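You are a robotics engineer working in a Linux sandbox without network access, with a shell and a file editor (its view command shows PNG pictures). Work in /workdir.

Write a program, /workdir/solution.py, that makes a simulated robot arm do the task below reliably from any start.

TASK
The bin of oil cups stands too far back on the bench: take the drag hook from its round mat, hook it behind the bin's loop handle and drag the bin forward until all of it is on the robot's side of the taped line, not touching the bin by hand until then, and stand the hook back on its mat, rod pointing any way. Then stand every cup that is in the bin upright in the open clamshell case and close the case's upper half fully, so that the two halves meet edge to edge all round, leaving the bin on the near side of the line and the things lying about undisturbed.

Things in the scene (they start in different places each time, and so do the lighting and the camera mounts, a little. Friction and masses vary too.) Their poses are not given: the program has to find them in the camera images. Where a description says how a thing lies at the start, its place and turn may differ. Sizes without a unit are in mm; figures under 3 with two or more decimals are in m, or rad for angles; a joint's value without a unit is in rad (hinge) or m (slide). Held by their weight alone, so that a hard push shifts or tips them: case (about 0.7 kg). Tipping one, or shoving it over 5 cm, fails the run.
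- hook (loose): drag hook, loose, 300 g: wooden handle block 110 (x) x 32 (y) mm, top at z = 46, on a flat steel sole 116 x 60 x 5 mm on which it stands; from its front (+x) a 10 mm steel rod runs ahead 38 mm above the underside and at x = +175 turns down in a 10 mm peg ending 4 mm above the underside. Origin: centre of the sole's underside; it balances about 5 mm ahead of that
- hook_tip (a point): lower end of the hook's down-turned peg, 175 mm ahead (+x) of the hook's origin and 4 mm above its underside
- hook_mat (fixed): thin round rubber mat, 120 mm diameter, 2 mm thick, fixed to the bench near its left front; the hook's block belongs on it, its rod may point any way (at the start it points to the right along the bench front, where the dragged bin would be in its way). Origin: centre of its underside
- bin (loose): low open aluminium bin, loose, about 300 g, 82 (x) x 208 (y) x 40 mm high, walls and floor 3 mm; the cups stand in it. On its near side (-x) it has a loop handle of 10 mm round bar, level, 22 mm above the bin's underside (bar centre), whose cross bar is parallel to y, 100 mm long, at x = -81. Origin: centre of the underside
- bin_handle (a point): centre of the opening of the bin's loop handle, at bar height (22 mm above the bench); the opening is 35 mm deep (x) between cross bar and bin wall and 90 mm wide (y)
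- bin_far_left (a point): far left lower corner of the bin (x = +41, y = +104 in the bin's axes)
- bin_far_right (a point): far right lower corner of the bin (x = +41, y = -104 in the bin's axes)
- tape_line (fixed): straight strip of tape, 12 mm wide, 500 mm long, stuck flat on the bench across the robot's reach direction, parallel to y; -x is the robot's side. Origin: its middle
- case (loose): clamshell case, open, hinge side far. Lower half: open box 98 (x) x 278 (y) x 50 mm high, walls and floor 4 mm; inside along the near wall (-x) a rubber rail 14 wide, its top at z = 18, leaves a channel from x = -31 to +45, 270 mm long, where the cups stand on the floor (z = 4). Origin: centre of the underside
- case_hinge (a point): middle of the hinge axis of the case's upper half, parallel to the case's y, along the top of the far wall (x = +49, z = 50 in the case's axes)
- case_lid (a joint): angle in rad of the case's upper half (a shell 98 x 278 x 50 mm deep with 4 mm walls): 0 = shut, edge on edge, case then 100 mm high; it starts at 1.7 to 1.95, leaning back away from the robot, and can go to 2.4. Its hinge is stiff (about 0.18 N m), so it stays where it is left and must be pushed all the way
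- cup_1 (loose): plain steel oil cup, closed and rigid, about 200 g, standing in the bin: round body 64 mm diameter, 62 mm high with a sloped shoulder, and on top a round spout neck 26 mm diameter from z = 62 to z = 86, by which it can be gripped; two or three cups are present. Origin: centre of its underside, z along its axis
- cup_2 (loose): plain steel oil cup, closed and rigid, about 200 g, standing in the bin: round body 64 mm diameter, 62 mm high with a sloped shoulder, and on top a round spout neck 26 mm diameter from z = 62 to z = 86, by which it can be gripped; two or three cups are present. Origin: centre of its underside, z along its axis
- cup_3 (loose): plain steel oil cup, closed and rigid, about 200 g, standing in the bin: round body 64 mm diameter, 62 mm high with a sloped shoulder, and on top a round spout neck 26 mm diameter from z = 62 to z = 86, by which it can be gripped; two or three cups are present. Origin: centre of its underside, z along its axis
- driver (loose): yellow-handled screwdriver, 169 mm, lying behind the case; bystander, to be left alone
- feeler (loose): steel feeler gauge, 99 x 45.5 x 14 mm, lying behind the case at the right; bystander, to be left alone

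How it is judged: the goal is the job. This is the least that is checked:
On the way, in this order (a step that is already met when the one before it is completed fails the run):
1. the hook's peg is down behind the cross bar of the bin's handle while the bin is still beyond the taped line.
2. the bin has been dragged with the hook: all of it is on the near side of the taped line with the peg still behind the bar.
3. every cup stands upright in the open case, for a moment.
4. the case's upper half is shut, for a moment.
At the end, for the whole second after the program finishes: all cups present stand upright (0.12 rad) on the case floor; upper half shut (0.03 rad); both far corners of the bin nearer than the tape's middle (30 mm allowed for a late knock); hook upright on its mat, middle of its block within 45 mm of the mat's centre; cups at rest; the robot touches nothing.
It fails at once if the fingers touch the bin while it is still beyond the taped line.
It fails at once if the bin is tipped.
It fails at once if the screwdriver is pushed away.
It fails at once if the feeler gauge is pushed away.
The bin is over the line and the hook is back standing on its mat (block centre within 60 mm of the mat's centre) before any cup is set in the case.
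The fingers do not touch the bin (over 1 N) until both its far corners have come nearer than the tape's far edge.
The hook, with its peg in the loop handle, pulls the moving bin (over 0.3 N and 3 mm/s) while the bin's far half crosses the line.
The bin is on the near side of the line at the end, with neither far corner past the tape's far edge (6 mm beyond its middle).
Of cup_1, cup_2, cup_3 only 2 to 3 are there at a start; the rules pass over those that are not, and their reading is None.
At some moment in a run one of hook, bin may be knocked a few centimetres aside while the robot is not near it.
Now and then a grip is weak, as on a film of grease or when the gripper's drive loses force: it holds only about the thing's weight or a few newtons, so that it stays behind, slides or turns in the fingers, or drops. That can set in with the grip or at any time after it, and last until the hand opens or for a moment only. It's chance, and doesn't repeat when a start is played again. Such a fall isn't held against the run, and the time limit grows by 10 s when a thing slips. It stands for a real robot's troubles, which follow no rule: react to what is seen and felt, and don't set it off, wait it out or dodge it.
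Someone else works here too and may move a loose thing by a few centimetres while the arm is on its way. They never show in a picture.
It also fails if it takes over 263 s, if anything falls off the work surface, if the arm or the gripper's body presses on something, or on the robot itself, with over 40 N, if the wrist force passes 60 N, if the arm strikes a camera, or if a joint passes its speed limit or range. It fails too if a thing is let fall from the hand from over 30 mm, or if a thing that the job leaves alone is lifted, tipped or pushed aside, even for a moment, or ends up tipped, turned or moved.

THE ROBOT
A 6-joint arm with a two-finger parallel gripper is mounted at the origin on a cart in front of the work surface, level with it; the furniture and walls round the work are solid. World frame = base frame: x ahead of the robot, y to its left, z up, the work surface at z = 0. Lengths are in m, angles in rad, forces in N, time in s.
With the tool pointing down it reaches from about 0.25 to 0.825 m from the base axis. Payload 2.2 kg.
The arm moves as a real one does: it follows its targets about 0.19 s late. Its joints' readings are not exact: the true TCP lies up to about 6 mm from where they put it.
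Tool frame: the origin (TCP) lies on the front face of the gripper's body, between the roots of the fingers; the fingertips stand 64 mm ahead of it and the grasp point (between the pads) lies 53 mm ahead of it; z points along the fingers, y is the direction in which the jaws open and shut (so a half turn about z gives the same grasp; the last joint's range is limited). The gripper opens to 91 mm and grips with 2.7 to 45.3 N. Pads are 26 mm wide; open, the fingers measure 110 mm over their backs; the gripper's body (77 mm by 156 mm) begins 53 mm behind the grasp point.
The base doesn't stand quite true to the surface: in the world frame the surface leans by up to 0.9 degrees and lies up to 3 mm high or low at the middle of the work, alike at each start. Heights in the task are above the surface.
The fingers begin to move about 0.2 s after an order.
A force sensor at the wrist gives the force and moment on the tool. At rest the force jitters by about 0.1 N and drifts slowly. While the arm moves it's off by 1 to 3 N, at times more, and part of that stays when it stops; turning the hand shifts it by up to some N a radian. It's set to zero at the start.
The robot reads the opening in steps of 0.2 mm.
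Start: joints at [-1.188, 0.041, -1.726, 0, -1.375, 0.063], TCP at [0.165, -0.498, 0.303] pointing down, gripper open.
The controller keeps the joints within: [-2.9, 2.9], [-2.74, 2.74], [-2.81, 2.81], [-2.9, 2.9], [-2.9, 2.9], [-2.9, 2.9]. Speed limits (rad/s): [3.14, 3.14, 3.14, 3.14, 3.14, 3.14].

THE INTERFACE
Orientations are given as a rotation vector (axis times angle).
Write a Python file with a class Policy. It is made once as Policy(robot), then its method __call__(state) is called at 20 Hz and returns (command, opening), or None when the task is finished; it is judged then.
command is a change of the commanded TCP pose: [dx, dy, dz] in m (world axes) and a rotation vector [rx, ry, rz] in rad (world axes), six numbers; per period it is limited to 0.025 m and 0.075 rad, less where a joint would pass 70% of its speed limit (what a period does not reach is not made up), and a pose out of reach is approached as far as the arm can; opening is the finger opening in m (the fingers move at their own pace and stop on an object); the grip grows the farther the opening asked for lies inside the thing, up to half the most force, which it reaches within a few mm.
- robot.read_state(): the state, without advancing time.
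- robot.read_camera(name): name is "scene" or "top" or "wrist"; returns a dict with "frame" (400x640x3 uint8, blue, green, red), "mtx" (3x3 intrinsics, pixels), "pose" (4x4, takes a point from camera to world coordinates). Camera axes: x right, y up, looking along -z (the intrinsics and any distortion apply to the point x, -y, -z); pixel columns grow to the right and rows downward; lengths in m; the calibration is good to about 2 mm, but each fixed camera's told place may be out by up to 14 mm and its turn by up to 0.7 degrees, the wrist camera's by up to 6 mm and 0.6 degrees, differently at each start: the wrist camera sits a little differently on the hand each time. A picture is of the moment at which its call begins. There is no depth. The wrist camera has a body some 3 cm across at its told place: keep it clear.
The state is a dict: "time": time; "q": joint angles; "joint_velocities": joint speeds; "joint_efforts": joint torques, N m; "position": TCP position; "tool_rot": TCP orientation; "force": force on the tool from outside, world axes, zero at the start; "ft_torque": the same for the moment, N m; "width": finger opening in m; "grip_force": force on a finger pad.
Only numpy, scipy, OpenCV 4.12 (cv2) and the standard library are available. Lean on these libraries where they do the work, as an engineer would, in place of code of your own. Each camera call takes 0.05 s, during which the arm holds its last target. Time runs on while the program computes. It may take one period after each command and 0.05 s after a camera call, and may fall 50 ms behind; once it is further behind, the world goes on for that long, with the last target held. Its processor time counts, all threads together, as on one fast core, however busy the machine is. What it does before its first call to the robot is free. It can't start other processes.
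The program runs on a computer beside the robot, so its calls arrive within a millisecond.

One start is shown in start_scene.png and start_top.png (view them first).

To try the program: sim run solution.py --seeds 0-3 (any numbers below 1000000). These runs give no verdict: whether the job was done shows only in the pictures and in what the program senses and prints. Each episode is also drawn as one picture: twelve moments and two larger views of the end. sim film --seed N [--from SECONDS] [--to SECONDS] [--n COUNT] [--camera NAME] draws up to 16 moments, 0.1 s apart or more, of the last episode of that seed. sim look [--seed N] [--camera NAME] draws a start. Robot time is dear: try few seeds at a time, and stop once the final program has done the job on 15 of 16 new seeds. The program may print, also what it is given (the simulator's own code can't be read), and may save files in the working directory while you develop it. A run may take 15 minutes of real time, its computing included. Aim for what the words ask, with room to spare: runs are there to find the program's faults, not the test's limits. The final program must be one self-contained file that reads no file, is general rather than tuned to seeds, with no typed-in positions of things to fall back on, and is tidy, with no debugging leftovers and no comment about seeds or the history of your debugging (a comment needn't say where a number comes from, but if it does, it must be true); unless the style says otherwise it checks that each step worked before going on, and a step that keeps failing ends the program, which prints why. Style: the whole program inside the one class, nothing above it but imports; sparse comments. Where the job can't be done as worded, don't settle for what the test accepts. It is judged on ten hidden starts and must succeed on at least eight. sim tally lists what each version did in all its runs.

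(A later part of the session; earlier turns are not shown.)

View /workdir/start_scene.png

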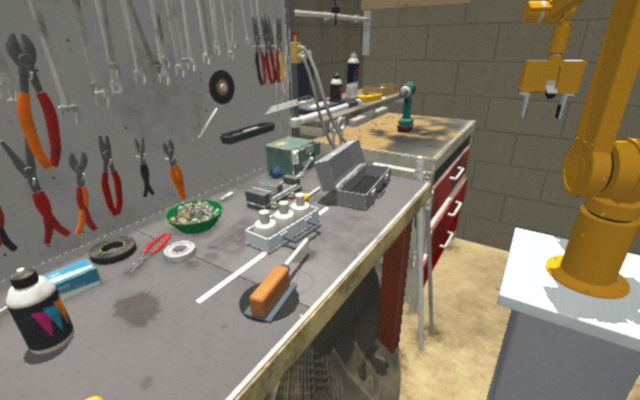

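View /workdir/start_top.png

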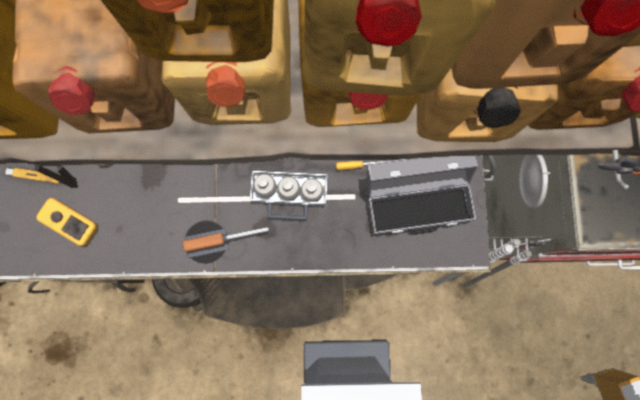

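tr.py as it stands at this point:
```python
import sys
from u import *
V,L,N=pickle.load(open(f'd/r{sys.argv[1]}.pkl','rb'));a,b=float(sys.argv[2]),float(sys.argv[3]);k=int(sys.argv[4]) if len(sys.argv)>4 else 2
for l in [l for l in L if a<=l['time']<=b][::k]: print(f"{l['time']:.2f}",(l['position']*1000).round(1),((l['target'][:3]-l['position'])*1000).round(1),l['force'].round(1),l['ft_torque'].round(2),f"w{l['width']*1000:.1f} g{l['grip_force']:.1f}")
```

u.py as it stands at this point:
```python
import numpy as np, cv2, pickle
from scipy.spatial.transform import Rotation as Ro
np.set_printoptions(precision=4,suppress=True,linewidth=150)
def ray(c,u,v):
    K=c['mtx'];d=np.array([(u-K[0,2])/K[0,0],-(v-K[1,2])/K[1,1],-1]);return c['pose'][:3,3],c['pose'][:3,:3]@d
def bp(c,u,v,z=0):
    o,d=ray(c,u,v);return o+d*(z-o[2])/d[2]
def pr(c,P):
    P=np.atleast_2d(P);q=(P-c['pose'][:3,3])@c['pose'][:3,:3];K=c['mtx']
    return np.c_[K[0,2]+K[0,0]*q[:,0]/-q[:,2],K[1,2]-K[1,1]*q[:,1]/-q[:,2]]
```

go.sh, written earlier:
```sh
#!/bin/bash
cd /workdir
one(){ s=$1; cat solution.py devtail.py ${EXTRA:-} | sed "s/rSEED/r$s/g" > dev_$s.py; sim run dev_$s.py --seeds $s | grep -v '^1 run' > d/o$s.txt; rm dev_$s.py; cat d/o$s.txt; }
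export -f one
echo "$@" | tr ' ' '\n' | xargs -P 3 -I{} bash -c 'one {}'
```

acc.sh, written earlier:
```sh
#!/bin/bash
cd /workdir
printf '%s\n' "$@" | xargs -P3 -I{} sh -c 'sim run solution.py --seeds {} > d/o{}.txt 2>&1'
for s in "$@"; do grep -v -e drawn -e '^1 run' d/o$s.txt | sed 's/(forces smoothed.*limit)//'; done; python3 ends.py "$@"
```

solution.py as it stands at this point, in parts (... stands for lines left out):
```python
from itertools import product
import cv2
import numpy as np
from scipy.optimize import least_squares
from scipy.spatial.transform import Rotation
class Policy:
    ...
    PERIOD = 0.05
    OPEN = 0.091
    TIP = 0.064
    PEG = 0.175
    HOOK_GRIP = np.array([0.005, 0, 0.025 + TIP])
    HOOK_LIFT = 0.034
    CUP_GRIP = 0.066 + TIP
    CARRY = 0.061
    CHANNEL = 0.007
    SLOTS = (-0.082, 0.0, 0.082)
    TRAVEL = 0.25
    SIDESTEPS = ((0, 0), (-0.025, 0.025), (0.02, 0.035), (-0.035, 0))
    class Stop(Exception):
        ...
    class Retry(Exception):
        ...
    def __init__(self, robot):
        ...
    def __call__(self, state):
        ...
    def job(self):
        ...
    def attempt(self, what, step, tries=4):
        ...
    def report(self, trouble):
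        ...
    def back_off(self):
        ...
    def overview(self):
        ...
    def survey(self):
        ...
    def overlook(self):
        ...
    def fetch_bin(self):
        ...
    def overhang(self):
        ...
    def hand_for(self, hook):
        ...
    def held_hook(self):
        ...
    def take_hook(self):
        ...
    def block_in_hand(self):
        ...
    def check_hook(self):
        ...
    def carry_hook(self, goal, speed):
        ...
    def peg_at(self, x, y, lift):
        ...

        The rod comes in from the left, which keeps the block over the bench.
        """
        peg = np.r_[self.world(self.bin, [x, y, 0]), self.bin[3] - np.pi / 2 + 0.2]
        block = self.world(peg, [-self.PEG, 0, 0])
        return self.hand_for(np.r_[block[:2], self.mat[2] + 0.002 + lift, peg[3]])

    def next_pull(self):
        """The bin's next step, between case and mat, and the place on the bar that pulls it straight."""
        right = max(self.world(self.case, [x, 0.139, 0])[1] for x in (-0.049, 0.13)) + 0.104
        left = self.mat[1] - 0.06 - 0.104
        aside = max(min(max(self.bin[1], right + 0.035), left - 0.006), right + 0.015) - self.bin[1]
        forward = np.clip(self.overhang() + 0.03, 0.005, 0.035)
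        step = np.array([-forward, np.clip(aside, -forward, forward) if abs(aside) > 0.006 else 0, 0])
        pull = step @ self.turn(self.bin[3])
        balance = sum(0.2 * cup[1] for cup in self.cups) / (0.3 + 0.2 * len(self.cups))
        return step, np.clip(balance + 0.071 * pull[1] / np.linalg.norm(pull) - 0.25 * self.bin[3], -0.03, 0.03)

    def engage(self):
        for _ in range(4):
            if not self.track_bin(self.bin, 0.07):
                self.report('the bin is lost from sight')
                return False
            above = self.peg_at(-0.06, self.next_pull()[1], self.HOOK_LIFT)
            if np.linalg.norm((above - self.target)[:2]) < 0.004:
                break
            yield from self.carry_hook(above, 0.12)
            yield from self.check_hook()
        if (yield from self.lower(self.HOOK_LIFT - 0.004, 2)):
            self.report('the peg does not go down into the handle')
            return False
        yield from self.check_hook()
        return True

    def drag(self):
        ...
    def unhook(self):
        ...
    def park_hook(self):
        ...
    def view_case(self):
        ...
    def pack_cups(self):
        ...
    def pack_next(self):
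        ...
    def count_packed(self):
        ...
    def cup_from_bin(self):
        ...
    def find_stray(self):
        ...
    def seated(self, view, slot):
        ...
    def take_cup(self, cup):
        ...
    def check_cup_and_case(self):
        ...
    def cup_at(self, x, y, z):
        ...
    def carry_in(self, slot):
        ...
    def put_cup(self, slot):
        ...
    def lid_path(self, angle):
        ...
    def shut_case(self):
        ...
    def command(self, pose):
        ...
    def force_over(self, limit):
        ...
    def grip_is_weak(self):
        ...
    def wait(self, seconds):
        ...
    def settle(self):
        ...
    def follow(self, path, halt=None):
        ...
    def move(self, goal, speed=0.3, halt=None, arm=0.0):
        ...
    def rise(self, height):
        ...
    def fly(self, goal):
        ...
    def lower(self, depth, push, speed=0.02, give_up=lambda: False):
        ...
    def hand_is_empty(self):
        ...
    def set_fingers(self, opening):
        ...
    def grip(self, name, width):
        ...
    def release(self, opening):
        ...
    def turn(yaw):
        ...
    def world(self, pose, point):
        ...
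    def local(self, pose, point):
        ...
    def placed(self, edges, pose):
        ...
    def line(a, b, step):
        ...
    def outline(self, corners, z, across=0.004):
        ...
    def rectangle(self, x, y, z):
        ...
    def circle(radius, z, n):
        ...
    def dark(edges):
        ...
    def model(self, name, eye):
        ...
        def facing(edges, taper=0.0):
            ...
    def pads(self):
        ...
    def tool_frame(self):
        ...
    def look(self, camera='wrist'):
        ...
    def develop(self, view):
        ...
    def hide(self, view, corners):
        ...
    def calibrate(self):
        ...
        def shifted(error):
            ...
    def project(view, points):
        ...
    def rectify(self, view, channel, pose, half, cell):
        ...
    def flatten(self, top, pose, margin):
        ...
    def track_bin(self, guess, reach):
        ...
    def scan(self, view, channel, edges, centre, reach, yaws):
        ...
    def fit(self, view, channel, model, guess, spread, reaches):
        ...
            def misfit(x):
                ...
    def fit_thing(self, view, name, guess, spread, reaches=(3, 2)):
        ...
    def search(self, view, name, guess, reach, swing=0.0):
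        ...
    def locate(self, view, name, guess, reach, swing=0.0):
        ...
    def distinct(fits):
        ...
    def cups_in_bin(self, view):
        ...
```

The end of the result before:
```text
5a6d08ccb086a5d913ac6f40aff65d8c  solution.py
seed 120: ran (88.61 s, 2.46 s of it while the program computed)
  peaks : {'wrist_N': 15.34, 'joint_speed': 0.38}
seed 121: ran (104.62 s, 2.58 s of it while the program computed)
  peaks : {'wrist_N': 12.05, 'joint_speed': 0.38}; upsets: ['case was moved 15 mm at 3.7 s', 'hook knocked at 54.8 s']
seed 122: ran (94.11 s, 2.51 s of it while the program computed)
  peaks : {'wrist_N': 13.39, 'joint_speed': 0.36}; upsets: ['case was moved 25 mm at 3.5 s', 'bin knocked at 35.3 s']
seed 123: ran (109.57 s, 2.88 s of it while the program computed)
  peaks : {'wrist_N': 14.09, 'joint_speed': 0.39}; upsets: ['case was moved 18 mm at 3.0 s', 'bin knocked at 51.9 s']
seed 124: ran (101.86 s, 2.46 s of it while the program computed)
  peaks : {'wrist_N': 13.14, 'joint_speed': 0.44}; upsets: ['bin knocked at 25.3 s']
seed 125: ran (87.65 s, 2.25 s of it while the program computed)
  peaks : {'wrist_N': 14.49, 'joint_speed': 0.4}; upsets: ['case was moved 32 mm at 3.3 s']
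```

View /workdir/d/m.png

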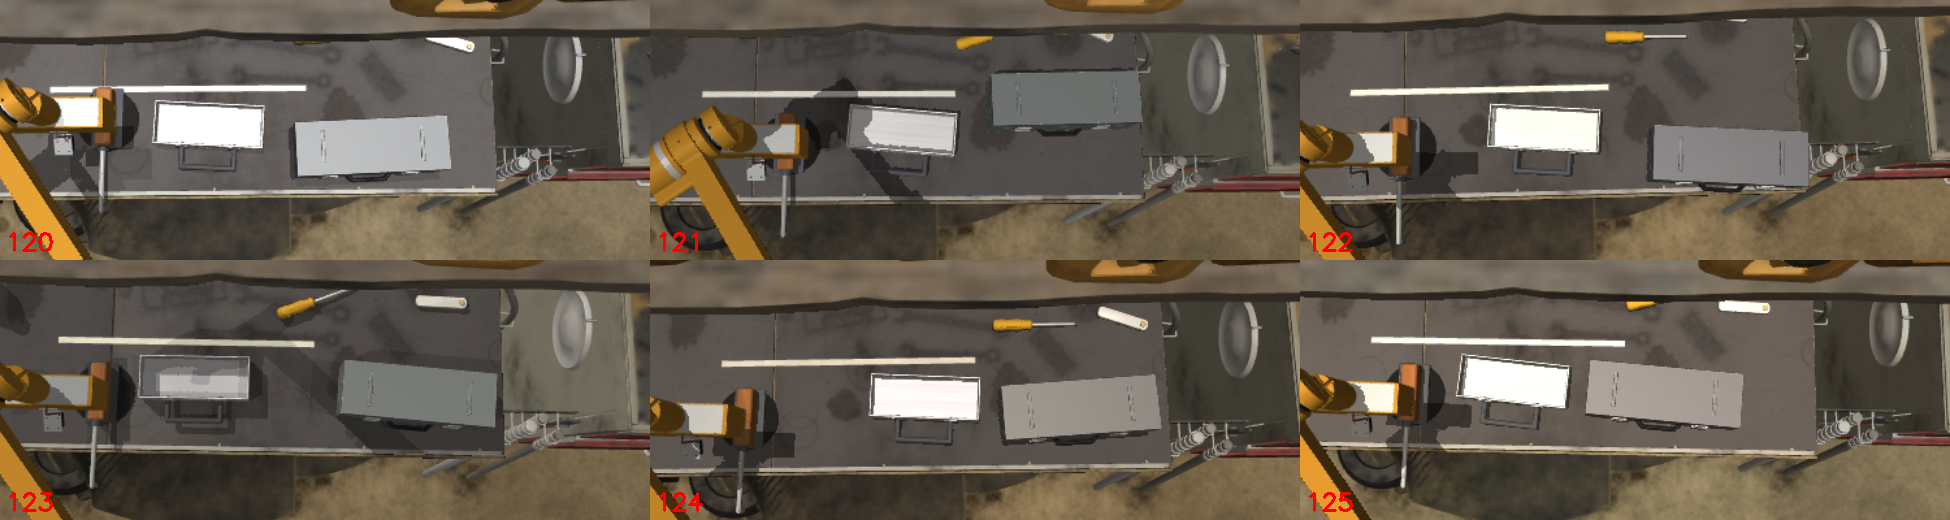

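```bash
cd /workdir; ./acc.sh 126 127 128 129 130 131
```

View /workdir/d/m.png

```text
seed 126: ran (124.1 s, 2.1 s of it while the program computed)
  peaks : {'wrist_N': 9.84, 'joint_speed': 0.4}; upsets: ['case was moved 18 mm at 3.6 s', 'hook knocked at 28.2 s']
  printed:
    24 s: bringing the bin forward: the hook has shifted in the fingers
    44 s: bringing the bin forward: the hook has shifted in the fingers
    63 s: bringing the bin forward: the hook has shifted in the fingers
    82 s: bringing the bin forward: the hook has shifted in the fingers
    101 s: bringing the bin forward: the hook has shifted in the fingers
    120 s: bringing the bin forward: the hook has shifted in the fingers
    Stopped at 123 s: bringing the bin forward keeps failing
seed 127: ran (90.25 s, 2.4 s of it while the program computed)
  peaks : {'wrist_N': 13.51, 'joint_speed': 0.38}; upsets: ['bin knocked at 27.8 s']
seed 128: ran (89.42 s, 2.57 s of it while the program computed)
  peaks : {'wrist_N': 13.62, 'joint_speed': 0.42}
seed 129: ran (107.76 s, 2.61 s of it while the program computed)
  peaks : {'wrist_N': 12.31, 'joint_speed': 0.37}; upsets: ['bin knocked at 55.2 s']
seed 130: ran (114.05 s, 2.8 s of it while the program computed)
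  peaks : {'wrist_N': 12.87, 'joint_speed': 0.41}; upsets: ['case was moved 34 mm at 3.3 s', 'hook knocked at 48.6 s']
  printed:
    15 s: bringing the bin forward: the grip has gone weak
seed 131: ran (104.36 s, 2.66 s of it while the program computed)
  peaks : {'wrist_N': 14.87, 'joint_speed': 0.41}; upsets: ['hook knocked at 55.8 s']
```

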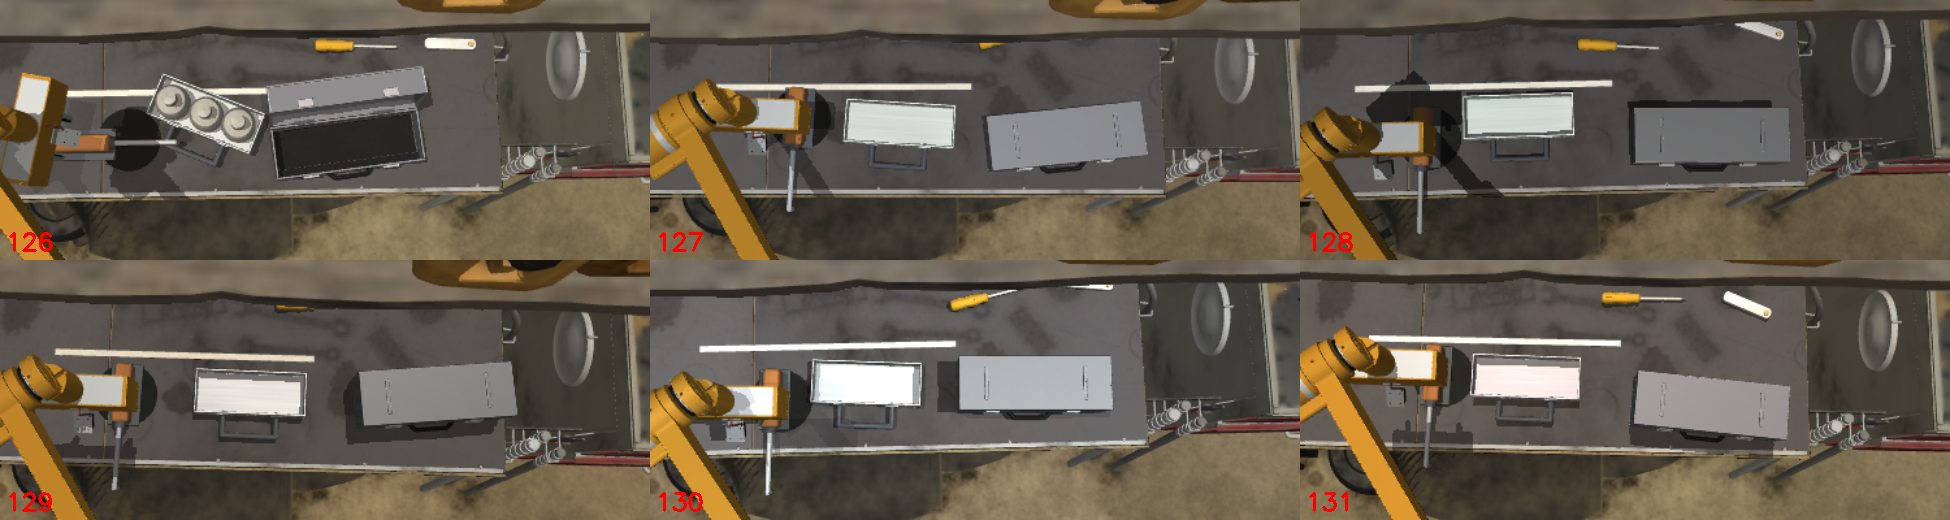

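```bash
cd /workdir; sim film --seed 126 --from 17 --to 47 --n 16 --camera top; cat > st.py <<'E'

class Policy(Policy):
    def track_bin(self,g,r):
        ok=super().track_bin(g,r); print(f"{self.state['time']:.1f} track",ok,self.bin,'guess',g[:2],'over',round(self.overhang(),4),'next',self.next_pull()); return ok
    def check_hook(self):
        try: yield from super().check_hook()
        finally: print(f"{self.state['time']:.1f} twist {self.twist:.3f}",self.state['force'].round(1),self.state['ft_torque'].round(2))
    def fetch_bin(self):
        print('mat',self.mat,'case',self.case,'tape',self.tape,'cups',self.cups)
        if self.state['time']>STOPAT: raise self.Stop('probe')
        yield from super().fetch_bin()
E
sed 's/STOPAT/20/' st.py > st1.py; EXTRA=st1.py ./go.sh 126; python3 tr.py 126 19.5 24.5 3
```

```text
picture: /workdir/pics/part_4_126.png
seed 126: ran (28.79 s, 1.74 s of it while the program computed)
  peaks (forces smoothed over 0.04 s; joint_speed as a share of its limit): {'wrist_N': 9.94, 'joint_speed': 0.39}; upsets: ['case was moved 18 mm at 3.6 s']
  printed:
    mat [ 0.5572  0.3481  0.0023 -1.7051] case [ 0.5427 -0.0667 -0.0003  0.1285] tape [0.6489 0.2572 0.0015 0.0132] cups [array([ 0.0034, -0.065 ,  0.003 ]), array([-0.0004, -0.0008,  0.003 ]), array([-0.0026,  0.0669,  0.003 ])]
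    16.0 twist -0.003 [-0.1  0.1 -3.2] [ 0.03  0.   -0.  ]
    16.0 track True [ 0.6892  0.1693  0.0015 -0.0153] guess [0.6892 0.1693] over 0.0831 next (array([-0.035,  0.035,  0.   ]), 0.03)
    17.5 twist 0.002 [-0.1  0.1 -2.9] [ 0.03  0.   -0.  ]
    17.5 track True [ 0.6892  0.1693  0.0015 -0.0153] guess [0.6892 0.1693] over 0.0831 next (array([-0.035,  0.035,  0.   ]), 0.03)
    19.9 twist 0.006 [-0.6 -0.1 -2.8] [0.03 0.   0.  ]
    22.2 twist 0.014 [ 4.2 -3.4 -2.8] [-0.67 -0.89  0.66]
    22.2 track True [ 0.6531  0.1944  0.0015 -0.1153] guess [0.6542 0.2043] over 0.0574 next (array([-0.035 ,  0.0124,  0.    ]), 0.03)
    23.3 twist 0.055 [ 6.4 -3.9 -3.2] [-0.65 -1.29  1.04]
    23.3 track True [ 0.6252  0.2013  0.0015 -0.1953] guess [0.6181 0.2068] over 0.0372 next (array([-0.035,  0.   ,  0.   ]), 0.03)
    24.3 twist 0.236 [ 9.2 -0.9 -3.8] [-0.01 -1.79  1.5 ]
    24 s: bringing the bin forward: the hook has shifted in the fingers
    mat [ 0.5572  0.3481  0.0023 -1.7051] case [ 0.5427 -0.0667 -0.0003  0.1285] tape [0.6489 0.2572 0.0015 0.0132] cups [array([ 0.0034, -0.065 ,  0.003 ]), array([-0.0004, -0.0008,  0.003 ]), array([-0.0026,  0.0669,  0.003 ])]
    Stopped at 27 s: probe
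seed 126 drawn, picture: /workdir/pics/film_90_126.png
19.54 [598.6 367.1  99.8] [-0.1  0.3 -2.5] [-0.6  0.2 -3.1] [0.04 0.01 0.  ] w32.0 g22.6
19.69 [598.5 367.1  98.4] [-0.   0.3 -1.1] [-0.2  0.1 -2.8] [0.04 0.01 0.  ] w32.0 g22.6
19.84 [598.6 367.1  98.3] [-0.1  0.2 -1. ] [-0.4  0.1 -2.8] [0.03 0.01 0.  ] w32.0 g22.6
20.04 [598.6 367.1  98.2] [-1.3  0.3 -0.9] [-0.3  0.2 -2.6] [ 0.03  0.01 -0.01] w32.0 g22.6
20.19 [598.3 367.   97.7] [-5.8  0.7 -0.4] [-0.   0.2 -2.6] [ 0.02 -0.02  0.  ] w32.0 g22.6
20.34 [594.6 366.5  94.4] [-6.9  1.3  2.9] [ 0.5  0.7 -0.8] [ 0.21 -0.08 -0.02] w32.0 g22.6
20.49 [589.6 367.   95.2] [-3.2  1.   2.1] [-0.1  0.4 -3. ] [ 0.04  0.01 -0.  ] w32.0 g22.6
20.64 [586.9 367.7  97.1] [-2.1  1.9  0.2] [ 0.3 -0.1 -2.9] [ 0.02 -0.09  0.09] w32.0 g22.6
20.79 [586.3 368.2  97.9] [-4.7  4.5 -0.6] [ 3.3 -2.3 -3.3] [-0.35 -0.67  0.52] w32.0 g22.7
20.94 [584.6 370.   98.4] [-7.2  6.9 -1.1] [ 4.2 -2.7 -3.3] [-0.45 -0.87  0.66] w32.0 g22.7
21.09 [581.  373.5  98.3] [-8.5  8.4 -1. ] [ 4.5 -2.9 -3.4] [-0.5  -0.86  0.65] w32.0 g22.7
21.24 [576.5 378.   98.4] [-9.2  9.1 -1. ] [ 4.2 -2.8 -3.2] [-0.53 -0.86  0.65] w32.0 g22.7
21.39 [571.4 383.   98.3] [-9.3  9.2 -1. ] [ 4.2 -3.4 -3.1] [-0.56 -0.86  0.65] w32.0 g22.7
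21.54 [566.3 388.2  98.4] [-8.6  8.6 -1.1] [ 4.4 -3.2 -3.2] [-0.58 -0.86  0.65] w32.0 g22.7
21.69 [561.5 392.9  98.4] [-7.4  7.3 -1.1] [ 4.2 -2.8 -3.3] [-0.6  -0.86  0.65] w32.0 g22.7
21.84 [557.4 397.   98.4] [-5.5  5.4 -1.1] [ 4.3 -3.3 -2.8] [-0.63 -0.88  0.65] w32.0 g22.7
21.99 [554.5 399.9  98.4] [-3.   2.9 -1.1] [ 4.4 -3.2 -2.7] [-0.64 -0.87  0.65] w32.0 g22.7
22.14 [553.1 401.3  98.4] [-1.6  1.6 -1.1] [ 4.4 -3.3 -2.7] [-0.65 -0.87  0.65] w32.0 g22.7
22.39 [552.8 401.6  98.5] [-2.2  2.1 -1.2] [ 4.3 -3.4 -2.6] [-0.66 -0.9   0.67] w32.0 g22.7
22.54 [552.5 402.1  98.5] [-5.9  5.2 -1.2] [ 5.2 -3.6 -2.7] [-0.61 -1.02  0.77] w32.0 g22.7
22.69 [550.2 404.4  98.6] [-8.9  7.5 -1.3] [ 5.1 -3.  -2.8] [-0.52 -1.05  0.82] w32.0 g22.7
22.84 [545.7 408.5  98.7] [-9.1  7.5 -1.4] [ 4.9 -2.6 -2.4] [-0.49 -1.02  0.82] w32.0 g22.7
22.99 [540.8 412.4  98.5] [-6.1  5.4 -1.2] [ 6.2 -4.7 -2.7] [-0.8  -1.17  0.97] w32.4 g23.1
23.14 [537.8 415.1  98.4] [-3.2  2.6 -1.1] [ 6.3 -3.4 -3.2] [-0.61 -1.25  1.  ] w32.6 g23.4
23.29 [536.8 416.4  98.7] [-2.1  1.4 -1.4] [ 5.8 -4.  -3.3] [-0.67 -1.2   0.98] w32.8 g23.4
23.54 [536.6 416.4  98.5] [-5.7  1.7 -1.2] [ 6.4 -3.7 -3.2] [-0.62 -1.28  1.04] w32.8 g23.5
23.69 [534.9 416.7  98.6] [-11.    2.1  -1.3] [ 7.2 -3.1 -3.1] [-0.53 -1.31  1.02] w33.4 g23.8
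23.84 [529.9 417.3  98.6] [-9.7  1.8 -1.3] [ 7.8 -3.1 -3.4] [-0.42 -1.48  1.2 ] w35.2 g25.2
23.99 [524.9 418.5  99.1] [-4.7  0.7 -1.8] [ 7.7 -1.8 -3.9] [-0.14 -1.6   1.36] w36.8 g26.7
24.14 [523.2 419.   99.4] [-3.   0.1 -2.1] [ 8.8 -1.8 -4.1] [-0.14 -1.72  1.44] w37.4 g27.4
24.29 [523.  419.2  99.5] [-2.  -0.1 -2.2] [ 9.2 -0.9 -3.8] [-0.01 -1.79  1.5 ] w37.4 g27.8
24.49 [522.8 419.3  99.4] [ 7.4 -0.2 -2.1] [ 8.3 -1.1 -3.9] [ 0.01 -1.61  1.36] w37.4 g27.0
```

View /workdir/pics/part_4_126.png

```bash
cd /workdir; python3 - <<'E'
from u import *
V,L,N=pickle.load(open('d/r126.pkl','rb'))
T=[cv2.resize(v['frame'][150:310,120:520],None,fx=2.4,fy=2.4,interpolation=cv2.INTER_CUBIC) for v in V if not v['near']]
T=T[:1]+T[-3:]
cv2.imwrite('d/m.png',np.vstack([np.hstack(T[:2]),np.hstack(T[2:])]))
import glob
for f in sorted(glob.glob('d/r*.pkl')):
    V,L,N=pickle.load(open(f,'rb'));g={}
    for v in V[:5]:
        if v['near']:
            for n,p,*_ in v['fits']: g[n]=p
    try:print(f,'mat',g['mat'][:2],'case',g['case'][[0,1,3]],'corridor',round(g['mat'][1]-.06-g['case'][1]-.139,3))
    except KeyError: pass
E
```

View /workdir/d/m.png

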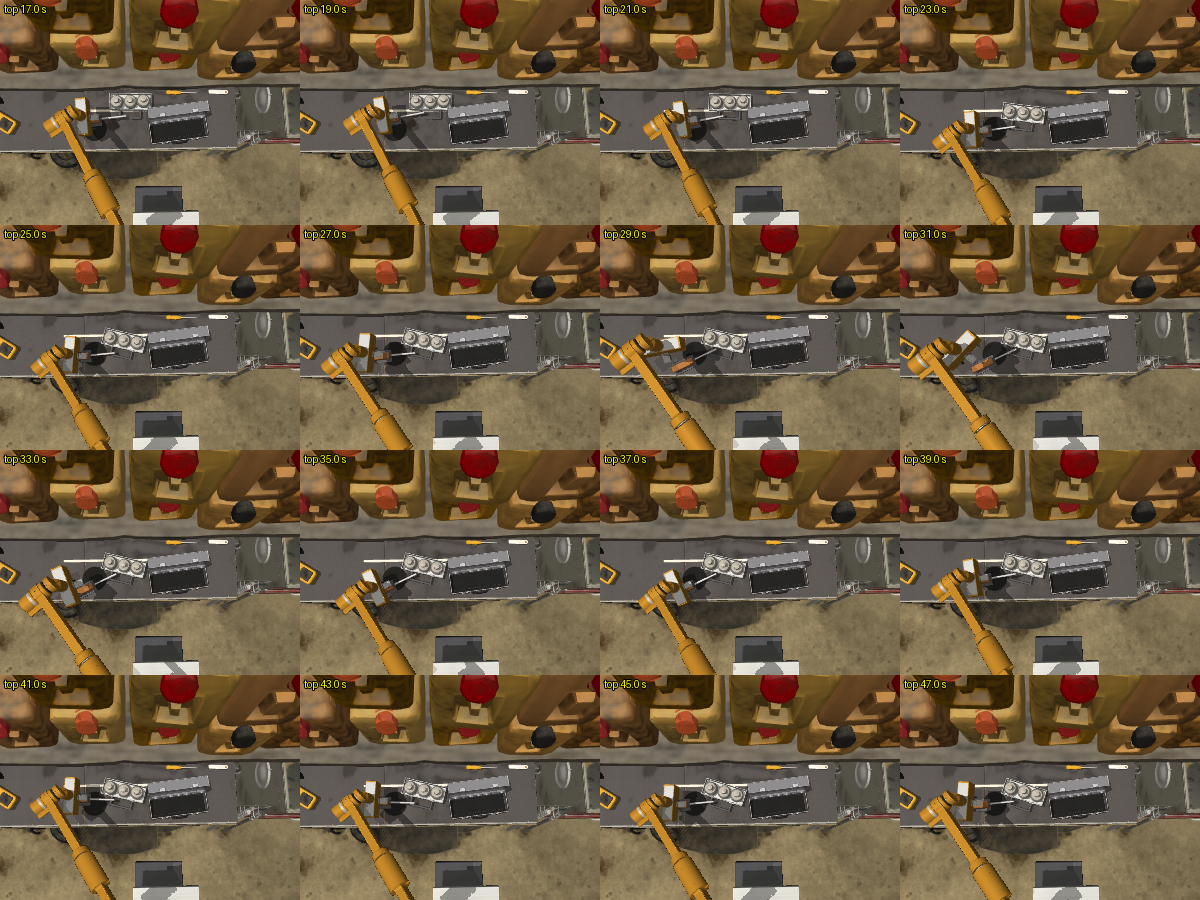

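```text
d/r1.pkl mat [0.5598 0.3975] case [ 0.6036 -0.145   0.1212] corridor 0.344
d/r103.pkl mat [0.5564 0.4253] case [ 0.5908 -0.0928  0.0974] corridor 0.319
d/r112.pkl mat [0.6044 0.3689] case [ 0.5408 -0.1714 -0.1034] corridor 0.341
d/r113.pkl mat [0.5579 0.409 ] case [ 0.549  -0.1117  0.0149] corridor 0.322
d/r12.pkl mat [0.562  0.4542] case [ 0.5375 -0.038  -0.0642] corridor 0.293
d/r126.pkl mat [0.5572 0.3481] case [ 0.5427 -0.0667  0.1285] corridor 0.216
d/r13.pkl mat [0.546  0.4467] case [ 0.6063 -0.1065 -0.0485] corridor 0.354
d/r14.pkl mat [0.5535 0.3434] case [ 0.53   -0.1032  0.0996] corridor 0.248
d/r16.pkl mat [0.5366 0.3733] case [ 0.5571 -0.1781 -0.0218] corridor 0.352
d/r17.pkl mat [0.5616 0.4266] case [ 0.615  -0.1257 -0.0202] corridor 0.353
d/r18.pkl mat [0.5722 0.3677] case [ 0.5911 -0.1419 -0.0865] corridor 0.311
d/r19.pkl mat [0.5642 0.4189] case [ 0.583  -0.1553 -0.0932] corridor 0.375
d/r2.pkl mat [0.5557 0.3825] case [ 0.5599 -0.1361 -0.0883] corridor 0.32
d/r200.pkl mat [0.6023 0.3603] case [ 0.5735 -0.0613 -0.0676] corridor 0.223
d/r201.pkl mat [0.579  0.3714] case [ 0.5383 -0.1982  0.0337] corridor 0.371
d/r202.pkl mat [0.5608 0.3825] case [ 0.5251 -0.1805  0.0575] corridor 0.364
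d/r203.pkl mat [0.5385 0.3573] case [ 0.552  -0.1286 -0.0522] corridor 0.287
d/r204.pkl mat [0.5408 0.3594] case [ 0.6039 -0.1593 -0.0536] corridor 0.32
d/r205.pkl mat [0.5458 0.4115] case [ 0.5107 -0.2224 -0.0623] corridor 0.435
d/r206.pkl mat [0.5482 0.3484] case [ 0.5587 -0.1695 -0.0306] corridor 0.319
d/r207.pkl mat [0.5751 0.3749] case [ 0.5531 -0.0676  0.029 ] corridor 0.243
d/r208.pkl mat [0.5324 0.443 ] case [ 0.5766 -0.1046  0.023 ] corridor 0.349
d/r209.pkl mat [0.5751 0.3712] case [ 0.5722 -0.0906 -0.1039] corridor 0.263
d/r210.pkl mat [0.5594 0.3371] case [ 0.5095 -0.0464  0.0414] corridor 0.184
d/r211.pkl mat [0.5367 0.3434] case [ 0.5732 -0.0646  0.0449] corridor 0.209
d/r3.pkl mat [0.5392 0.397 ] case [ 0.5657 -0.162   0.0328] corridor 0.36
d/r4.pkl mat [0.5453 0.3442] case [ 0.5988 -0.1005 -0.086 ] corridor 0.246
d/r5.pkl mat [0.5542 0.3507] case [ 0.5725 -0.1464 -0.0411] corridor 0.298
d/r6.pkl mat [0.5401 0.351 ] case [ 0.6108 -0.1851 -0.0189] corridor 0.337
d/r7.pkl mat [0.5757 0.3245] case [ 0.5867 -0.1017 -0.0548] corridor 0.227
d/r8.pkl mat [0.5737 0.3301] case [ 0.5232 -0.1692  0.0801] corridor 0.3
```

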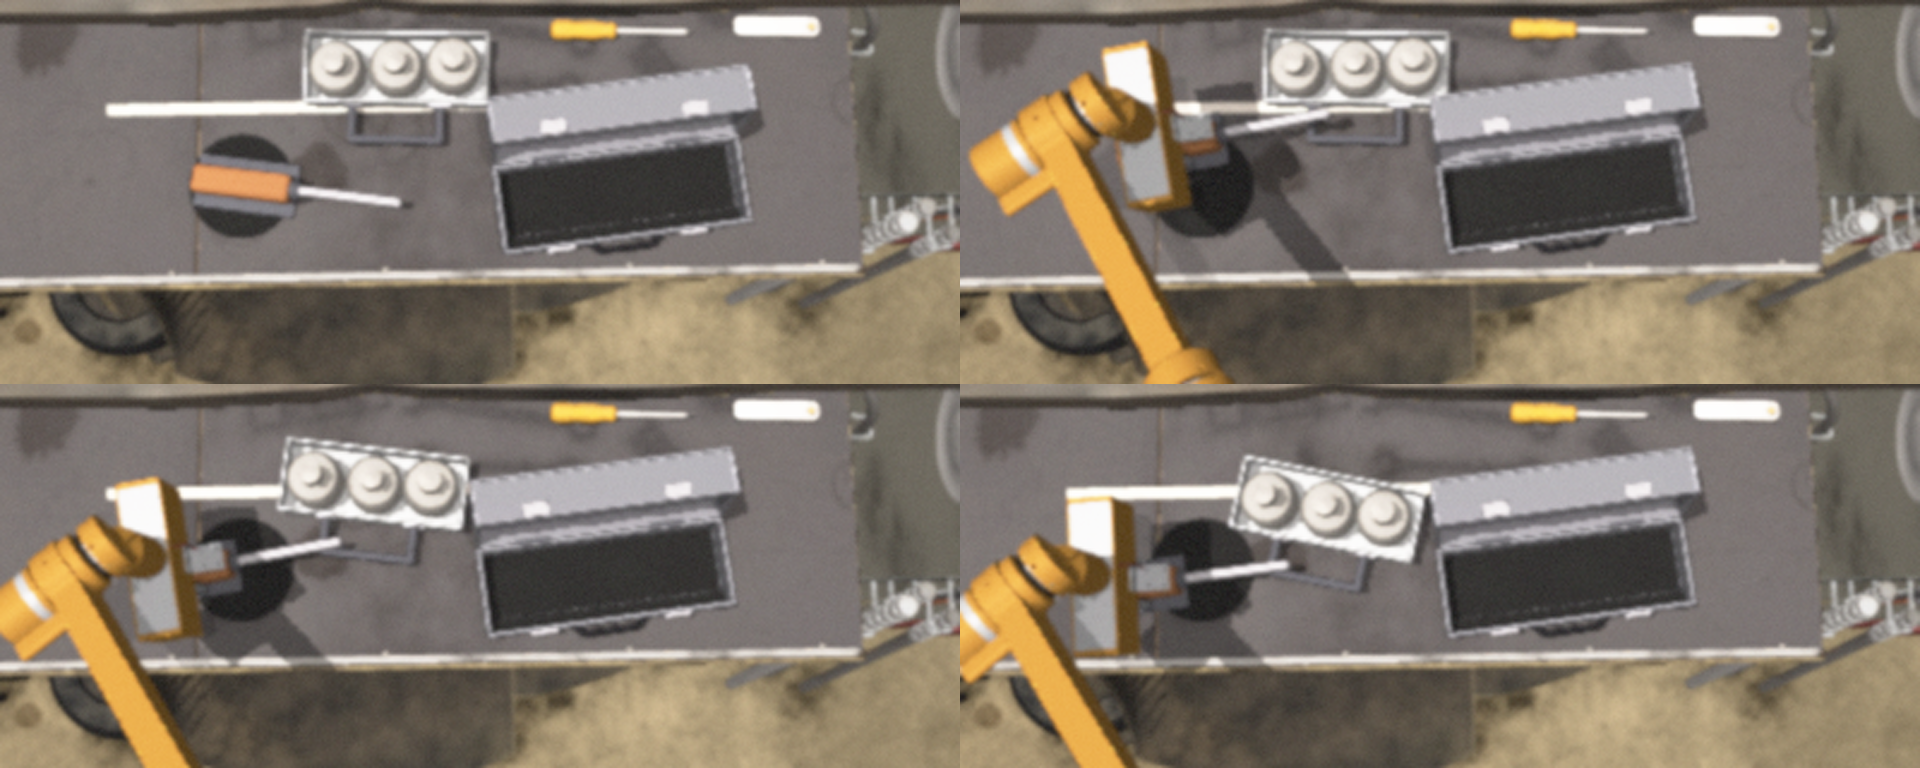

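```bash
cd /workdir; cat > calib.py <<'E'
from u import *
import glob
from solution import Policy
P=Policy(None)
D=[]
for s in (1,2,4,5,6,7,8,12,13,14,16,17,18,19,112,113):
    V,L,N=pickle.load(open(f'd/r{s}.pkl','rb'))
    cups=[];b0=None
    for v in V[:5]:
        bb=[p for n,p,*_ in v['fits'] if n=='bin']
        c=[(p,sh) for n,p,sh,*_ in v['fits'] if n=='cup']
        if c: cups=P.distinct(c)
    seq=[(v['t'],[p for n,p,*_ in v['fits'] if n=='bin'][0]) for v,w in zip(V,V[1:]) if v['near'] and not w['near'] and any(f[0]=='bin' for f in v['fits'])]
    cups=[P.local(seq[0][1],c) for c in cups]
    for (t0,a),(t1,b) in zip(seq,seq[1:]):
        if a[0]-b[0]<.02 or t1>100: continue
        pts=[]
        for l in L:
            if t0<l['time']<t1 and .03<l['width']<.034 and l['position'][2]<.106:
                x=Ro.from_rotvec(l['tool_rot']).apply([1,0,0]);p=l['position']-.17*x
                if abs(x[1])>.7 and (pts or (abs(P.local(a,p)[0]+.06)<.012 and abs(P.local(a,p)[1])<.04)): pts.append(p[:2])
        if pts: D.append((s,a,b,np.array(pts),cups))
def sim(a,pts,cups,c,mu):
    bal=sum(.2*k[1] for k in cups)/(.3+.2*len(cups));q=np.array([a[0],a[1],a[3]])
    prev=pts[0]
    for p in pts:
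      for p in np.linspace(prev,p,4)[1:]:
        R=P.turn(q[2])[:2,:2];r=(p-q[:2])@R
        if 'loc' not in dir() or p is None: loc=r
        d=r-loc
        new=r.copy()
        if r[0]<-.071:
            pen=-.071-r[0];new[0]=-.071;new[1]=loc[1]+np.sign(d[1])*max(abs(d[1])-mu*pen,0)
        new[1]=np.clip(new[1],-.04,.04)
        v=r-new;arm=new-[0,bal];w=(arm[0]*v[1]-arm[1]*v[0])/(c*c+arm@arm)
        q[2]+=w;q[:2]=p-P.turn(q[2])[:2,:2]@new;loc=new
      prev=p
    return q
for c in (.05,.07,.09,.11):
    print(c,[ (mu,np.round(np.median(np.abs([sim(a,p,k,c,mu)-b[[0,1,3]] for s,a,b,p,k in D]),0)*1000,1).tolist()) for mu in (.2,.5,.8,1.2)])
for s,a,b,p,k in D: print(s,len(k),(b-a)[[0,1,3]],b[3].round(2),sim(a,p,k,.09,.8)-b[[0,1,3]])
V,L,N=pickle.load(open(f'd/r126.pkl','rb'));v=V[3];T=np.eye(4);T[:3,:3]=Ro.from_rotvec(v['st']['tool_rot']).as_matrix();T[:3,3]=v['st']['position'];print(np.linalg.inv(T)@v['pose'],T)
E
python3 calib.py
```

```text
0.05 [(0.2, [2.3, 1.5, 19.9]), (0.5, [2.1, 2.7, 20.5]), (0.8, [2.1, 2.8, 26.8]), (1.2, [2.0, 4.0, 27.7])]
0.07 [(0.2, [2.1, 1.0, 34.7]), (0.5, [2.0, 2.2, 35.6]), (0.8, [2.1, 2.8, 33.8]), (1.2, [2.0, 5.0, 20.0])]
0.09 [(0.2, [2.1, 1.4, 43.0]), (0.5, [2.0, 2.4, 43.9]), (0.8, [2.0, 2.8, 29.3]), (1.2, [2.0, 4.9, 22.2])]
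0.11 [(0.2, [2.2, 1.8, 46.2]), (0.5, [2.0, 2.5, 47.1]), (0.8, [2.0, 2.8, 28.3]), (1.2, [2.2, 4.3, 26.4])]
1 3 [-0.0916 -0.0015 -0.0618] -0.01 [-0.01   -0.0002  0.0028]
2 2 [-0.0763  0.0137  0.0439] 0.03 [-0.0018 -0.0054 -0.0788]
4 3 [-0.1248 -0.0086 -0.0338] 0.01 [-0.0029  0.0005  0.0065]
5 2 [-0.1159  0.0267  0.053 ] 0.07 [-0.002  -0.0049 -0.0926]
6 3 [-0.1049 -0.0592  0.0398] 0.07 [-0.0102 -0.0044 -0.0293]
7 2 [-0.1256 -0.0584  0.0487] 0.01 [-0.0045 -0.0021  0.005 ]
8 2 [-0.1147 -0.0044 -0.0714] 0.01 [-0.0012  0.0003 -0.0015]
12 2 [-0.1364  0.0575  0.0269] 0.07 [-0.0062 -0.0098 -0.0906]
13 2 [-0.0943  0.0046  0.055 ] 0.02 [-0.0022 -0.0009 -0.0218]
14 2 [-0.1024 -0.0344  0.0198] 0.05 [-0.0013 -0.0096 -0.0566]
16 2 [-0.1136 -0.0042 -0.0727] 0.01 [-0.0008 -0.0053 -0.0847]
17 2 [-0.1036  0.0057  0.073 ] 0.03 [-0.0015 -0.0006 -0.0145]
18 2 [-0.1141 -0.0244  0.0888] 0.04 [ 0.0004 -0.0099 -0.1337]
19 2 [-0.0982  0.0099  0.1141] 0.05 [-0.0045 -0.0068 -0.1007]
112 2 [-0.1313  0.0058  0.0587] 0.01 [-0.0013 -0.0008 -0.0223]
113 3 [-0.0357  0.0194 -0.0877] -0.02 [-0.0017  0.0009  0.0522]
113 3 [-0.0925  0.0128 -0.014 ] -0.03 [-0.0069  0.0028  0.0124]
[[-0.0017  0.9672  0.2541  0.0683]
 [ 1.      0.0017  0.0005 -0.0161]
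 [ 0.      0.2541 -0.9672 -0.0874]
 [ 0.      0.      0.      1.    ]] [[ 1.      0.0001  0.0013  0.6583]
 [ 0.0001 -1.      0.0006  0.1868]
 [ 0.0013 -0.0006 -1.      0.291 ]
 [ 0.      0.      0.      1.    ]]
```

```bash
cd /workdir; sed -i 's/^def sim(a,pts,cups,c,mu):/def sim(a,pts,cups,c,mu,g=1,b0=0):/; s/bal=sum(.2\*k\[1\] for k in cups)/bal=b0+g*sum(.2*k[1] for k in cups)/' calib.py; sed -i '/^for c in (.05/,$d' calib.py; cat >> calib.py <<'E'
from scipy.optimize import least_squares
f=lambda x:np.ravel([(sim(a,p,k,*x)-b[[0,1,3]])*[0,1,.1] for s,a,b,p,k in D])
for x0 in ([.08,.3,1,0],[.08,.8,.5,0]):
    r=least_squares(f,x0,x_scale=[.02,.2,.3,.01],diff_step=None,loss='soft_l1',f_scale=.003);print(r.x,r.cost)
for s,a,b,p,k in D: print(s,np.round([c[1] for c in k],3),P.local(a,np.r_[p[0],0])[:2],(b-a)[[0,1,3]],b[3].round(2),sim(a,p,k,*r.x)-b[[0,1,3]])
E
python3 calib.py
```

```text
[ 0.0911  0.7033  0.3122 -0.0013] 9.988740927984633e-05
[ 0.0876  0.7854  0.333  -0.0012] 9.479760046116035e-05
1 [-0.067 -0.     0.066] [-0.0592 -0.0101] [-0.0916 -0.0015 -0.0618] -0.01 [-0.0099  0.0002  0.0077]
2 [-0.001  0.064] [-0.0596  0.0295] [-0.0763  0.0137  0.0439] 0.03 [-0.001  -0.0008 -0.0156]
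4 [-0.066 -0.     0.066] [-0.0584 -0.0209] [-0.1248 -0.0086 -0.0338] 0.01 [-0.0029  0.0011  0.014 ]
5 [-0.002  0.066] [-0.0609  0.0297] [-0.1159  0.0267  0.053 ] 0.07 [-0.0019  0.0014 -0.0054]
6 [-0.068 -0.002  0.066] [-0.0599 -0.0303] [-0.1049 -0.0592  0.0398] 0.07 [-0.0103 -0.0041 -0.0279]
7 [-0.001  0.065] [-0.0613 -0.0251] [-0.1256 -0.0584  0.0487] 0.01 [-0.0035  0.0047  0.0926]
8 [-0.068  0.066] [-0.0612 -0.0145] [-0.1147 -0.0044 -0.0714] 0.01 [-0.0012  0.0006  0.0032]
12 [-0.     0.067] [-0.0599  0.0297] [-0.1364  0.0575  0.0269] 0.07 [-0.0022 -0.0032  0.0268]
13 [-0.065  0.064] [-0.0605  0.0054] [-0.0943  0.0046  0.055 ] 0.02 [-0.0021 -0.0004 -0.0147]
14 [-0.002  0.068] [-0.0717 -0.0392] [-0.1024 -0.0344  0.0198] 0.05 [-0.0009 -0.0041  0.0299]
16 [0.    0.064] [-0.0616  0.0025] [-0.1136 -0.0042 -0.0727] 0.01 [-0.0006  0.0006 -0.0012]
17 [-0.067  0.065] [-0.0593  0.0074] [-0.1036  0.0057  0.073 ] 0.03 [-0.0015 -0.0002 -0.0076]
18 [-0.001  0.065] [-0.0702 -0.0183] [-0.1141 -0.0244  0.0888] 0.04 [-0.     -0.004  -0.0509]
19 [-0.001  0.066] [-0.06    0.0298] [-0.0982  0.0099  0.1141] 0.05 [-0.0034 -0.0009 -0.0184]
112 [-0.068  0.066] [-0.0585  0.0086] [-0.1313  0.0058  0.0587] 0.01 [-0.0014 -0.0003 -0.0148]
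113 [-0.065 -0.001  0.066] [-0.0593  0.0298] [-0.0357  0.0194 -0.0877] -0.02 [-0.0016  0.001   0.0548]
113 [-0.065 -0.001  0.066] [-0.062   0.0374] [-0.0925  0.0128 -0.014 ] -0.03 [-0.0069  0.0033  0.0191]
```

```bash
cd /workdir; cp solution.py d/v_before_plan.py; python3 - <<'E'
s=open('solution.py').read()
i=s.index("    def next_pull(self):");j=s.index("    def engage(self):")
s=s[:i]+'''    def next_pull(self, place=None):
        """The peg's next step and its place on the bar, from a plan that passes between mat and case.

        Points are complex numbers here. The bin trails the peg, which slips along the bar if pulled too far aside.
        """
        mat, case, tape = (pose[0] + 1j * pose[1] for pose in (self.mat, self.case, self.tape))
        case_turn = np.exp(1j * self.case[3])
        case += 0.028 * case_turn
        case_corners = case + case_turn * np.array([0.077 + 0.139j, -0.077 + 0.139j])
        corners = np.array([0.041 + 0.104j, 0.041 - 0.104j, -0.041 - 0.104j])

        def faults(plan):
            middle, yaw, at, path, moves = self.bin[0] + 1j * self.bin[1], self.bin[3], place, [], []
            for forward, aside, wanted in plan.reshape(-1, 3).tolist():
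                moves.append(0.0 if at is None else wanted - at)
                at = wanted
                for _ in range(2):
                    step = complex(-forward, aside) / 2 * np.exp(-1j * yaw)
                    slip = step.imag - min(max(step.imag, 0.7 * step.real), -0.7 * step.real)
                    slip = min(max(at + slip, -0.04), 0.04) - at
                    at, step = at + slip, step - 1j * slip
                    peg = complex(-0.071, at)
                    turn = (peg.conjugate() * step).imag / (abs(peg) ** 2 + 0.088 ** 2)
                    middle += (peg + step - peg * np.exp(1j * turn)) * np.exp(1j * yaw)
                    yaw += turn
                    path.append((middle, np.exp(1j * yaw)))
            middles, turns = np.array(path).T[:, :, None]
            points = middles + turns * corners
            gaps = np.c_[self.outside((mat - middles) / turns, 0.041, 0.104) - 0.06,
                         self.outside((case_corners - middles) / turns, 0.041, 0.104),
                         self.outside((points[:, 1:] - case) / case_turn, 0.077, 0.139)].ravel()
            overhang = ((points[-1, :2] - tape) * np.exp(-1j * self.tape[3])).real
            return np.r_[0.2 * np.minimum(gaps - 0.03, 0), np.minimum(gaps - 0.012, 0), overhang.max() + 0.03,
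                         0.07 * yaw, 0.1 * np.array(moves), 0.08 * plan[1::3], 0.03 * plan[2::3],
                         0.04 * (plan[0] - 0.035)]

        pulls = int((self.overhang() + 0.03) / 0.03) + 2
        limits = np.tile([[0, -0.035, -0.032], [0.035, 0.035, 0.032]], pulls)
        plan = least_squares(faults, np.tile([0.02, 0, 0], pulls), bounds=limits, x_scale=0.03, max_nfev=15).x
        return np.array([-plan[0], plan[1], 0]), plan[2]

    @staticmethod
    def outside(point, x, y):
        """How far a complex point lies outside a rectangle of half sides x and y; negative inside."""
        dx, dy = np.abs(point.real) - x, np.abs(point.imag) - y
        return np.hypot(np.maximum(dx, 0), np.maximum(dy, 0)) + np.minimum(np.maximum(dx, dy), 0)

'''+s[j:]
open('plan_try.py','w').write(s)
E
cat > dragsim.py <<'E'
import sys,time,importlib.util
from u import *
from multiprocessing import Pool
def load(f):
    sp=importlib.util.spec_from_file_location('m',f);m=importlib.util.module_from_spec(sp);sp.loader.exec_module(m);return m.Policy
New=load(sys.argv[1]);Old=load('d/v_before_plan.py');H=New(None)
def gaps(q,mat,case):
    m=complex(*q[:2]);t=np.exp(1j*q[2]);ct=np.exp(1j*case[3]);c=complex(*case[:2])+.027*ct
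    a=H.outside((complex(*mat[:2])-m)/t,.041,.104)-.06
    b=min(H.outside((c+ct*np.array([.076+.139j,-.076+.139j])-m)/t,.041,.104).min(),H.outside((m+t*np.array([.041-.104j,-.041-.104j])-c)/ct,.076,.139).min())
    return a,b
def run(a):
    k,new,shove=a;g=np.random.default_rng(k);U=g.uniform
    while 1:
        mat=np.array([U(.53,.605),U(.325,.455),0,0]);case=np.array([U(.51,.615),U(-.21,-.04),0,U(-.13,.13)]);q=np.array([U(.66,.717),U(.115,.256),U(-.09,.09)])
        if min(gaps(q,mat,case))>.015: break
    P=(New if new else Old)(None);P.tape=np.array([U(.645,.661),.258,0,.01]);P.mat=mat;P.cups=[]
    cor=mat[1]-.06-max(P.world(case,[x,.139,0])[1] for x in (-.049,.105));need=shove-cor
    sh=need>.008
    if sh:
        d=min(need,.036);case=np.r_[P.world(case,[-.2*d,-d,0]),case[3]+1.3*d]
    P.case=case+[*g.normal(0,.001,2),0,0];c,mu,bal=U(.07,.11),U(.45,1.),U(-.007,.007);bias=np.zeros(3)
    def see():
        nonlocal bias
        bias=bias+g.normal(0,1,3)*[.001,.001,.008];e=q+bias;P.bin=np.array([e[0],e[1],0,e[2]])
    see();y=None;worst=np.array([1.,1.]);n=moves=0;T=0;myaw=0
    for n in range(11):
        if P.overhang()<-.024 or n==10: break
        t=time.process_time();step,place=P.next_pull(y) if new else P.next_pull();T=max(T,time.process_time()-t)
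        if new and np.linalg.norm(step)<.003: break
        if y is None: y=place
        elif abs(place-y)>(.01 if new else .014) and (new or P.overhang()>-.01): y=place;moves+=1
        for _ in range(10):
            R=P.turn(q[2])[:2,:2];v=step[:2]/10@R;p=q[:2]+R@[-.071,y]+step[:2]/10
            y2=np.clip(y+np.sign(v[1])*max(abs(v[1])-mu*max(-v[0],0),0),-.04,.04);v[1]-=y2-y;y=y2;v[0]=min(v[0],0) if abs(y)<.04 else v[0]
            arm=np.array([-.071,y-bal]);q[2]+=(arm[0]*v[1]-arm[1]*v[0])/(c*c+arm@arm);q[:2]=p-P.turn(q[2])[:2,:2]@[-.071,y]
            worst=np.minimum(worst,gaps(q,mat,case));myaw=max(myaw,abs(q[2]))
        see()
    return (*worst,P.overhang(),q[2],n,moves,T,sh,cor,myaw)
if __name__=='__main__':
  N=int(sys.argv[2])
  for new,shove in eval(sys.argv[3]):
    with Pool(3) as p: r=np.array(p.map(run,[(k,new,shove) for k in range(N)]))
    print(new,shove,f'mat hit {np.mean(r[:,0]<0):.3f} (<-5mm {np.mean(r[:,0]<-.005):.3f}) case hit {np.mean(r[:,1]<0):.3f} (<-5mm {np.mean(r[:,1]<-.005):.3f}) short {np.mean(r[:,2]>-.015):.3f} over {np.percentile(r[:,2],[2,50,98])} yaw95 {np.percentile(abs(r[:,3]),95):.2f} maxyaw {r[:,9].max():.2f} pulls {r[:,4].mean():.1f}/{r[:,4].max()} moves {r[:,5].mean():.1f} cpu {r[:,6].mean():.2f}/{r[:,6].max():.2f} shoved {r[:,7].mean():.2f}')
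    bad=np.flatnonzero((r[:,:2].min(1)<0)|(r[:,2]>-.015))
    if new and shove: print(np.c_[bad,r[bad][:,[0,1,2,3,4,8]]][:15])
E
OMP_NUM_THREADS=1 python3 dragsim.py plan_try.py 400 '[(0,0),(0,.245),(1,0),(1,.245)]'
```

```text
0 0 mat hit 0.072 (<-5mm 0.052) case hit 0.018 (<-5mm 0.018) short 0.000 over [-0.0341 -0.0296 -0.0251] yaw95 0.06 maxyaw 0.20 pulls 3.5/5.0 moves 0.5 cpu 0.00/0.00 shoved 0.00
0 0.245 mat hit 0.055 (<-5mm 0.030) case hit 0.018 (<-5mm 0.018) short 0.000 over [-0.0342 -0.0297 -0.0251] yaw95 0.06 maxyaw 0.22 pulls 3.5/5.0 moves 0.5 cpu 0.00/0.00 shoved 0.06
1 0 mat hit 0.003 (<-5mm 0.000) case hit 0.005 (<-5mm 0.003) short 0.147 over [-0.0317 -0.0266  0.0899] yaw95 0.09 maxyaw 0.40 pulls 4.5/10.0 moves 0.3 cpu 0.04/0.09 shoved 0.00
1 0.245 mat hit 0.003 (<-5mm 0.000) case hit 0.005 (<-5mm 0.003) short 0.147 over [-0.0317 -0.0266  0.0872] yaw95 0.12 maxyaw 0.40 pulls 4.6/10.0 moves 0.2 cpu 0.04/0.08 shoved 0.06
[[22.      0.014   0.0272  0.0501  0.2483  7.      0.2504]
 [25.      0.0012  0.1644  0.0396 -0.0084 10.      0.2683]
 [26.      0.0307  0.0473  0.0669 -0.0135  1.      0.2372]
 [31.      0.0305  0.0349  0.0374  0.008   3.      0.222 ]
 [41.      0.0753  0.0227  0.0638  0.0105  1.      0.2863]
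 [56.      0.03    0.0246  0.0429 -0.061   4.      0.238 ]
 [60.      0.0069  0.0756  0.0545 -0.0107 10.      0.1619]
 [64.      0.0033  0.1129  0.0357 -0.0093 10.      0.2408]
 [66.      0.1261  0.0337  0.0906 -0.0206  3.      0.3196]
 [68.      0.0254  0.0291  0.0658 -0.1309  5.      0.2205]
 [75.      0.0199  0.0259  0.0014  0.1567 10.      0.2287]
 [81.      0.0285  0.0316  0.036  -0.0285  3.      0.259 ]
 [82.      0.1212  0.015   0.1236 -0.1646 10.      0.2794]
 [83.      0.0158  0.1579  0.0619 -0.0738  4.      0.2876]
 [88.      0.0147  0.0953  0.0438 -0.033   7.      0.2259]]
```

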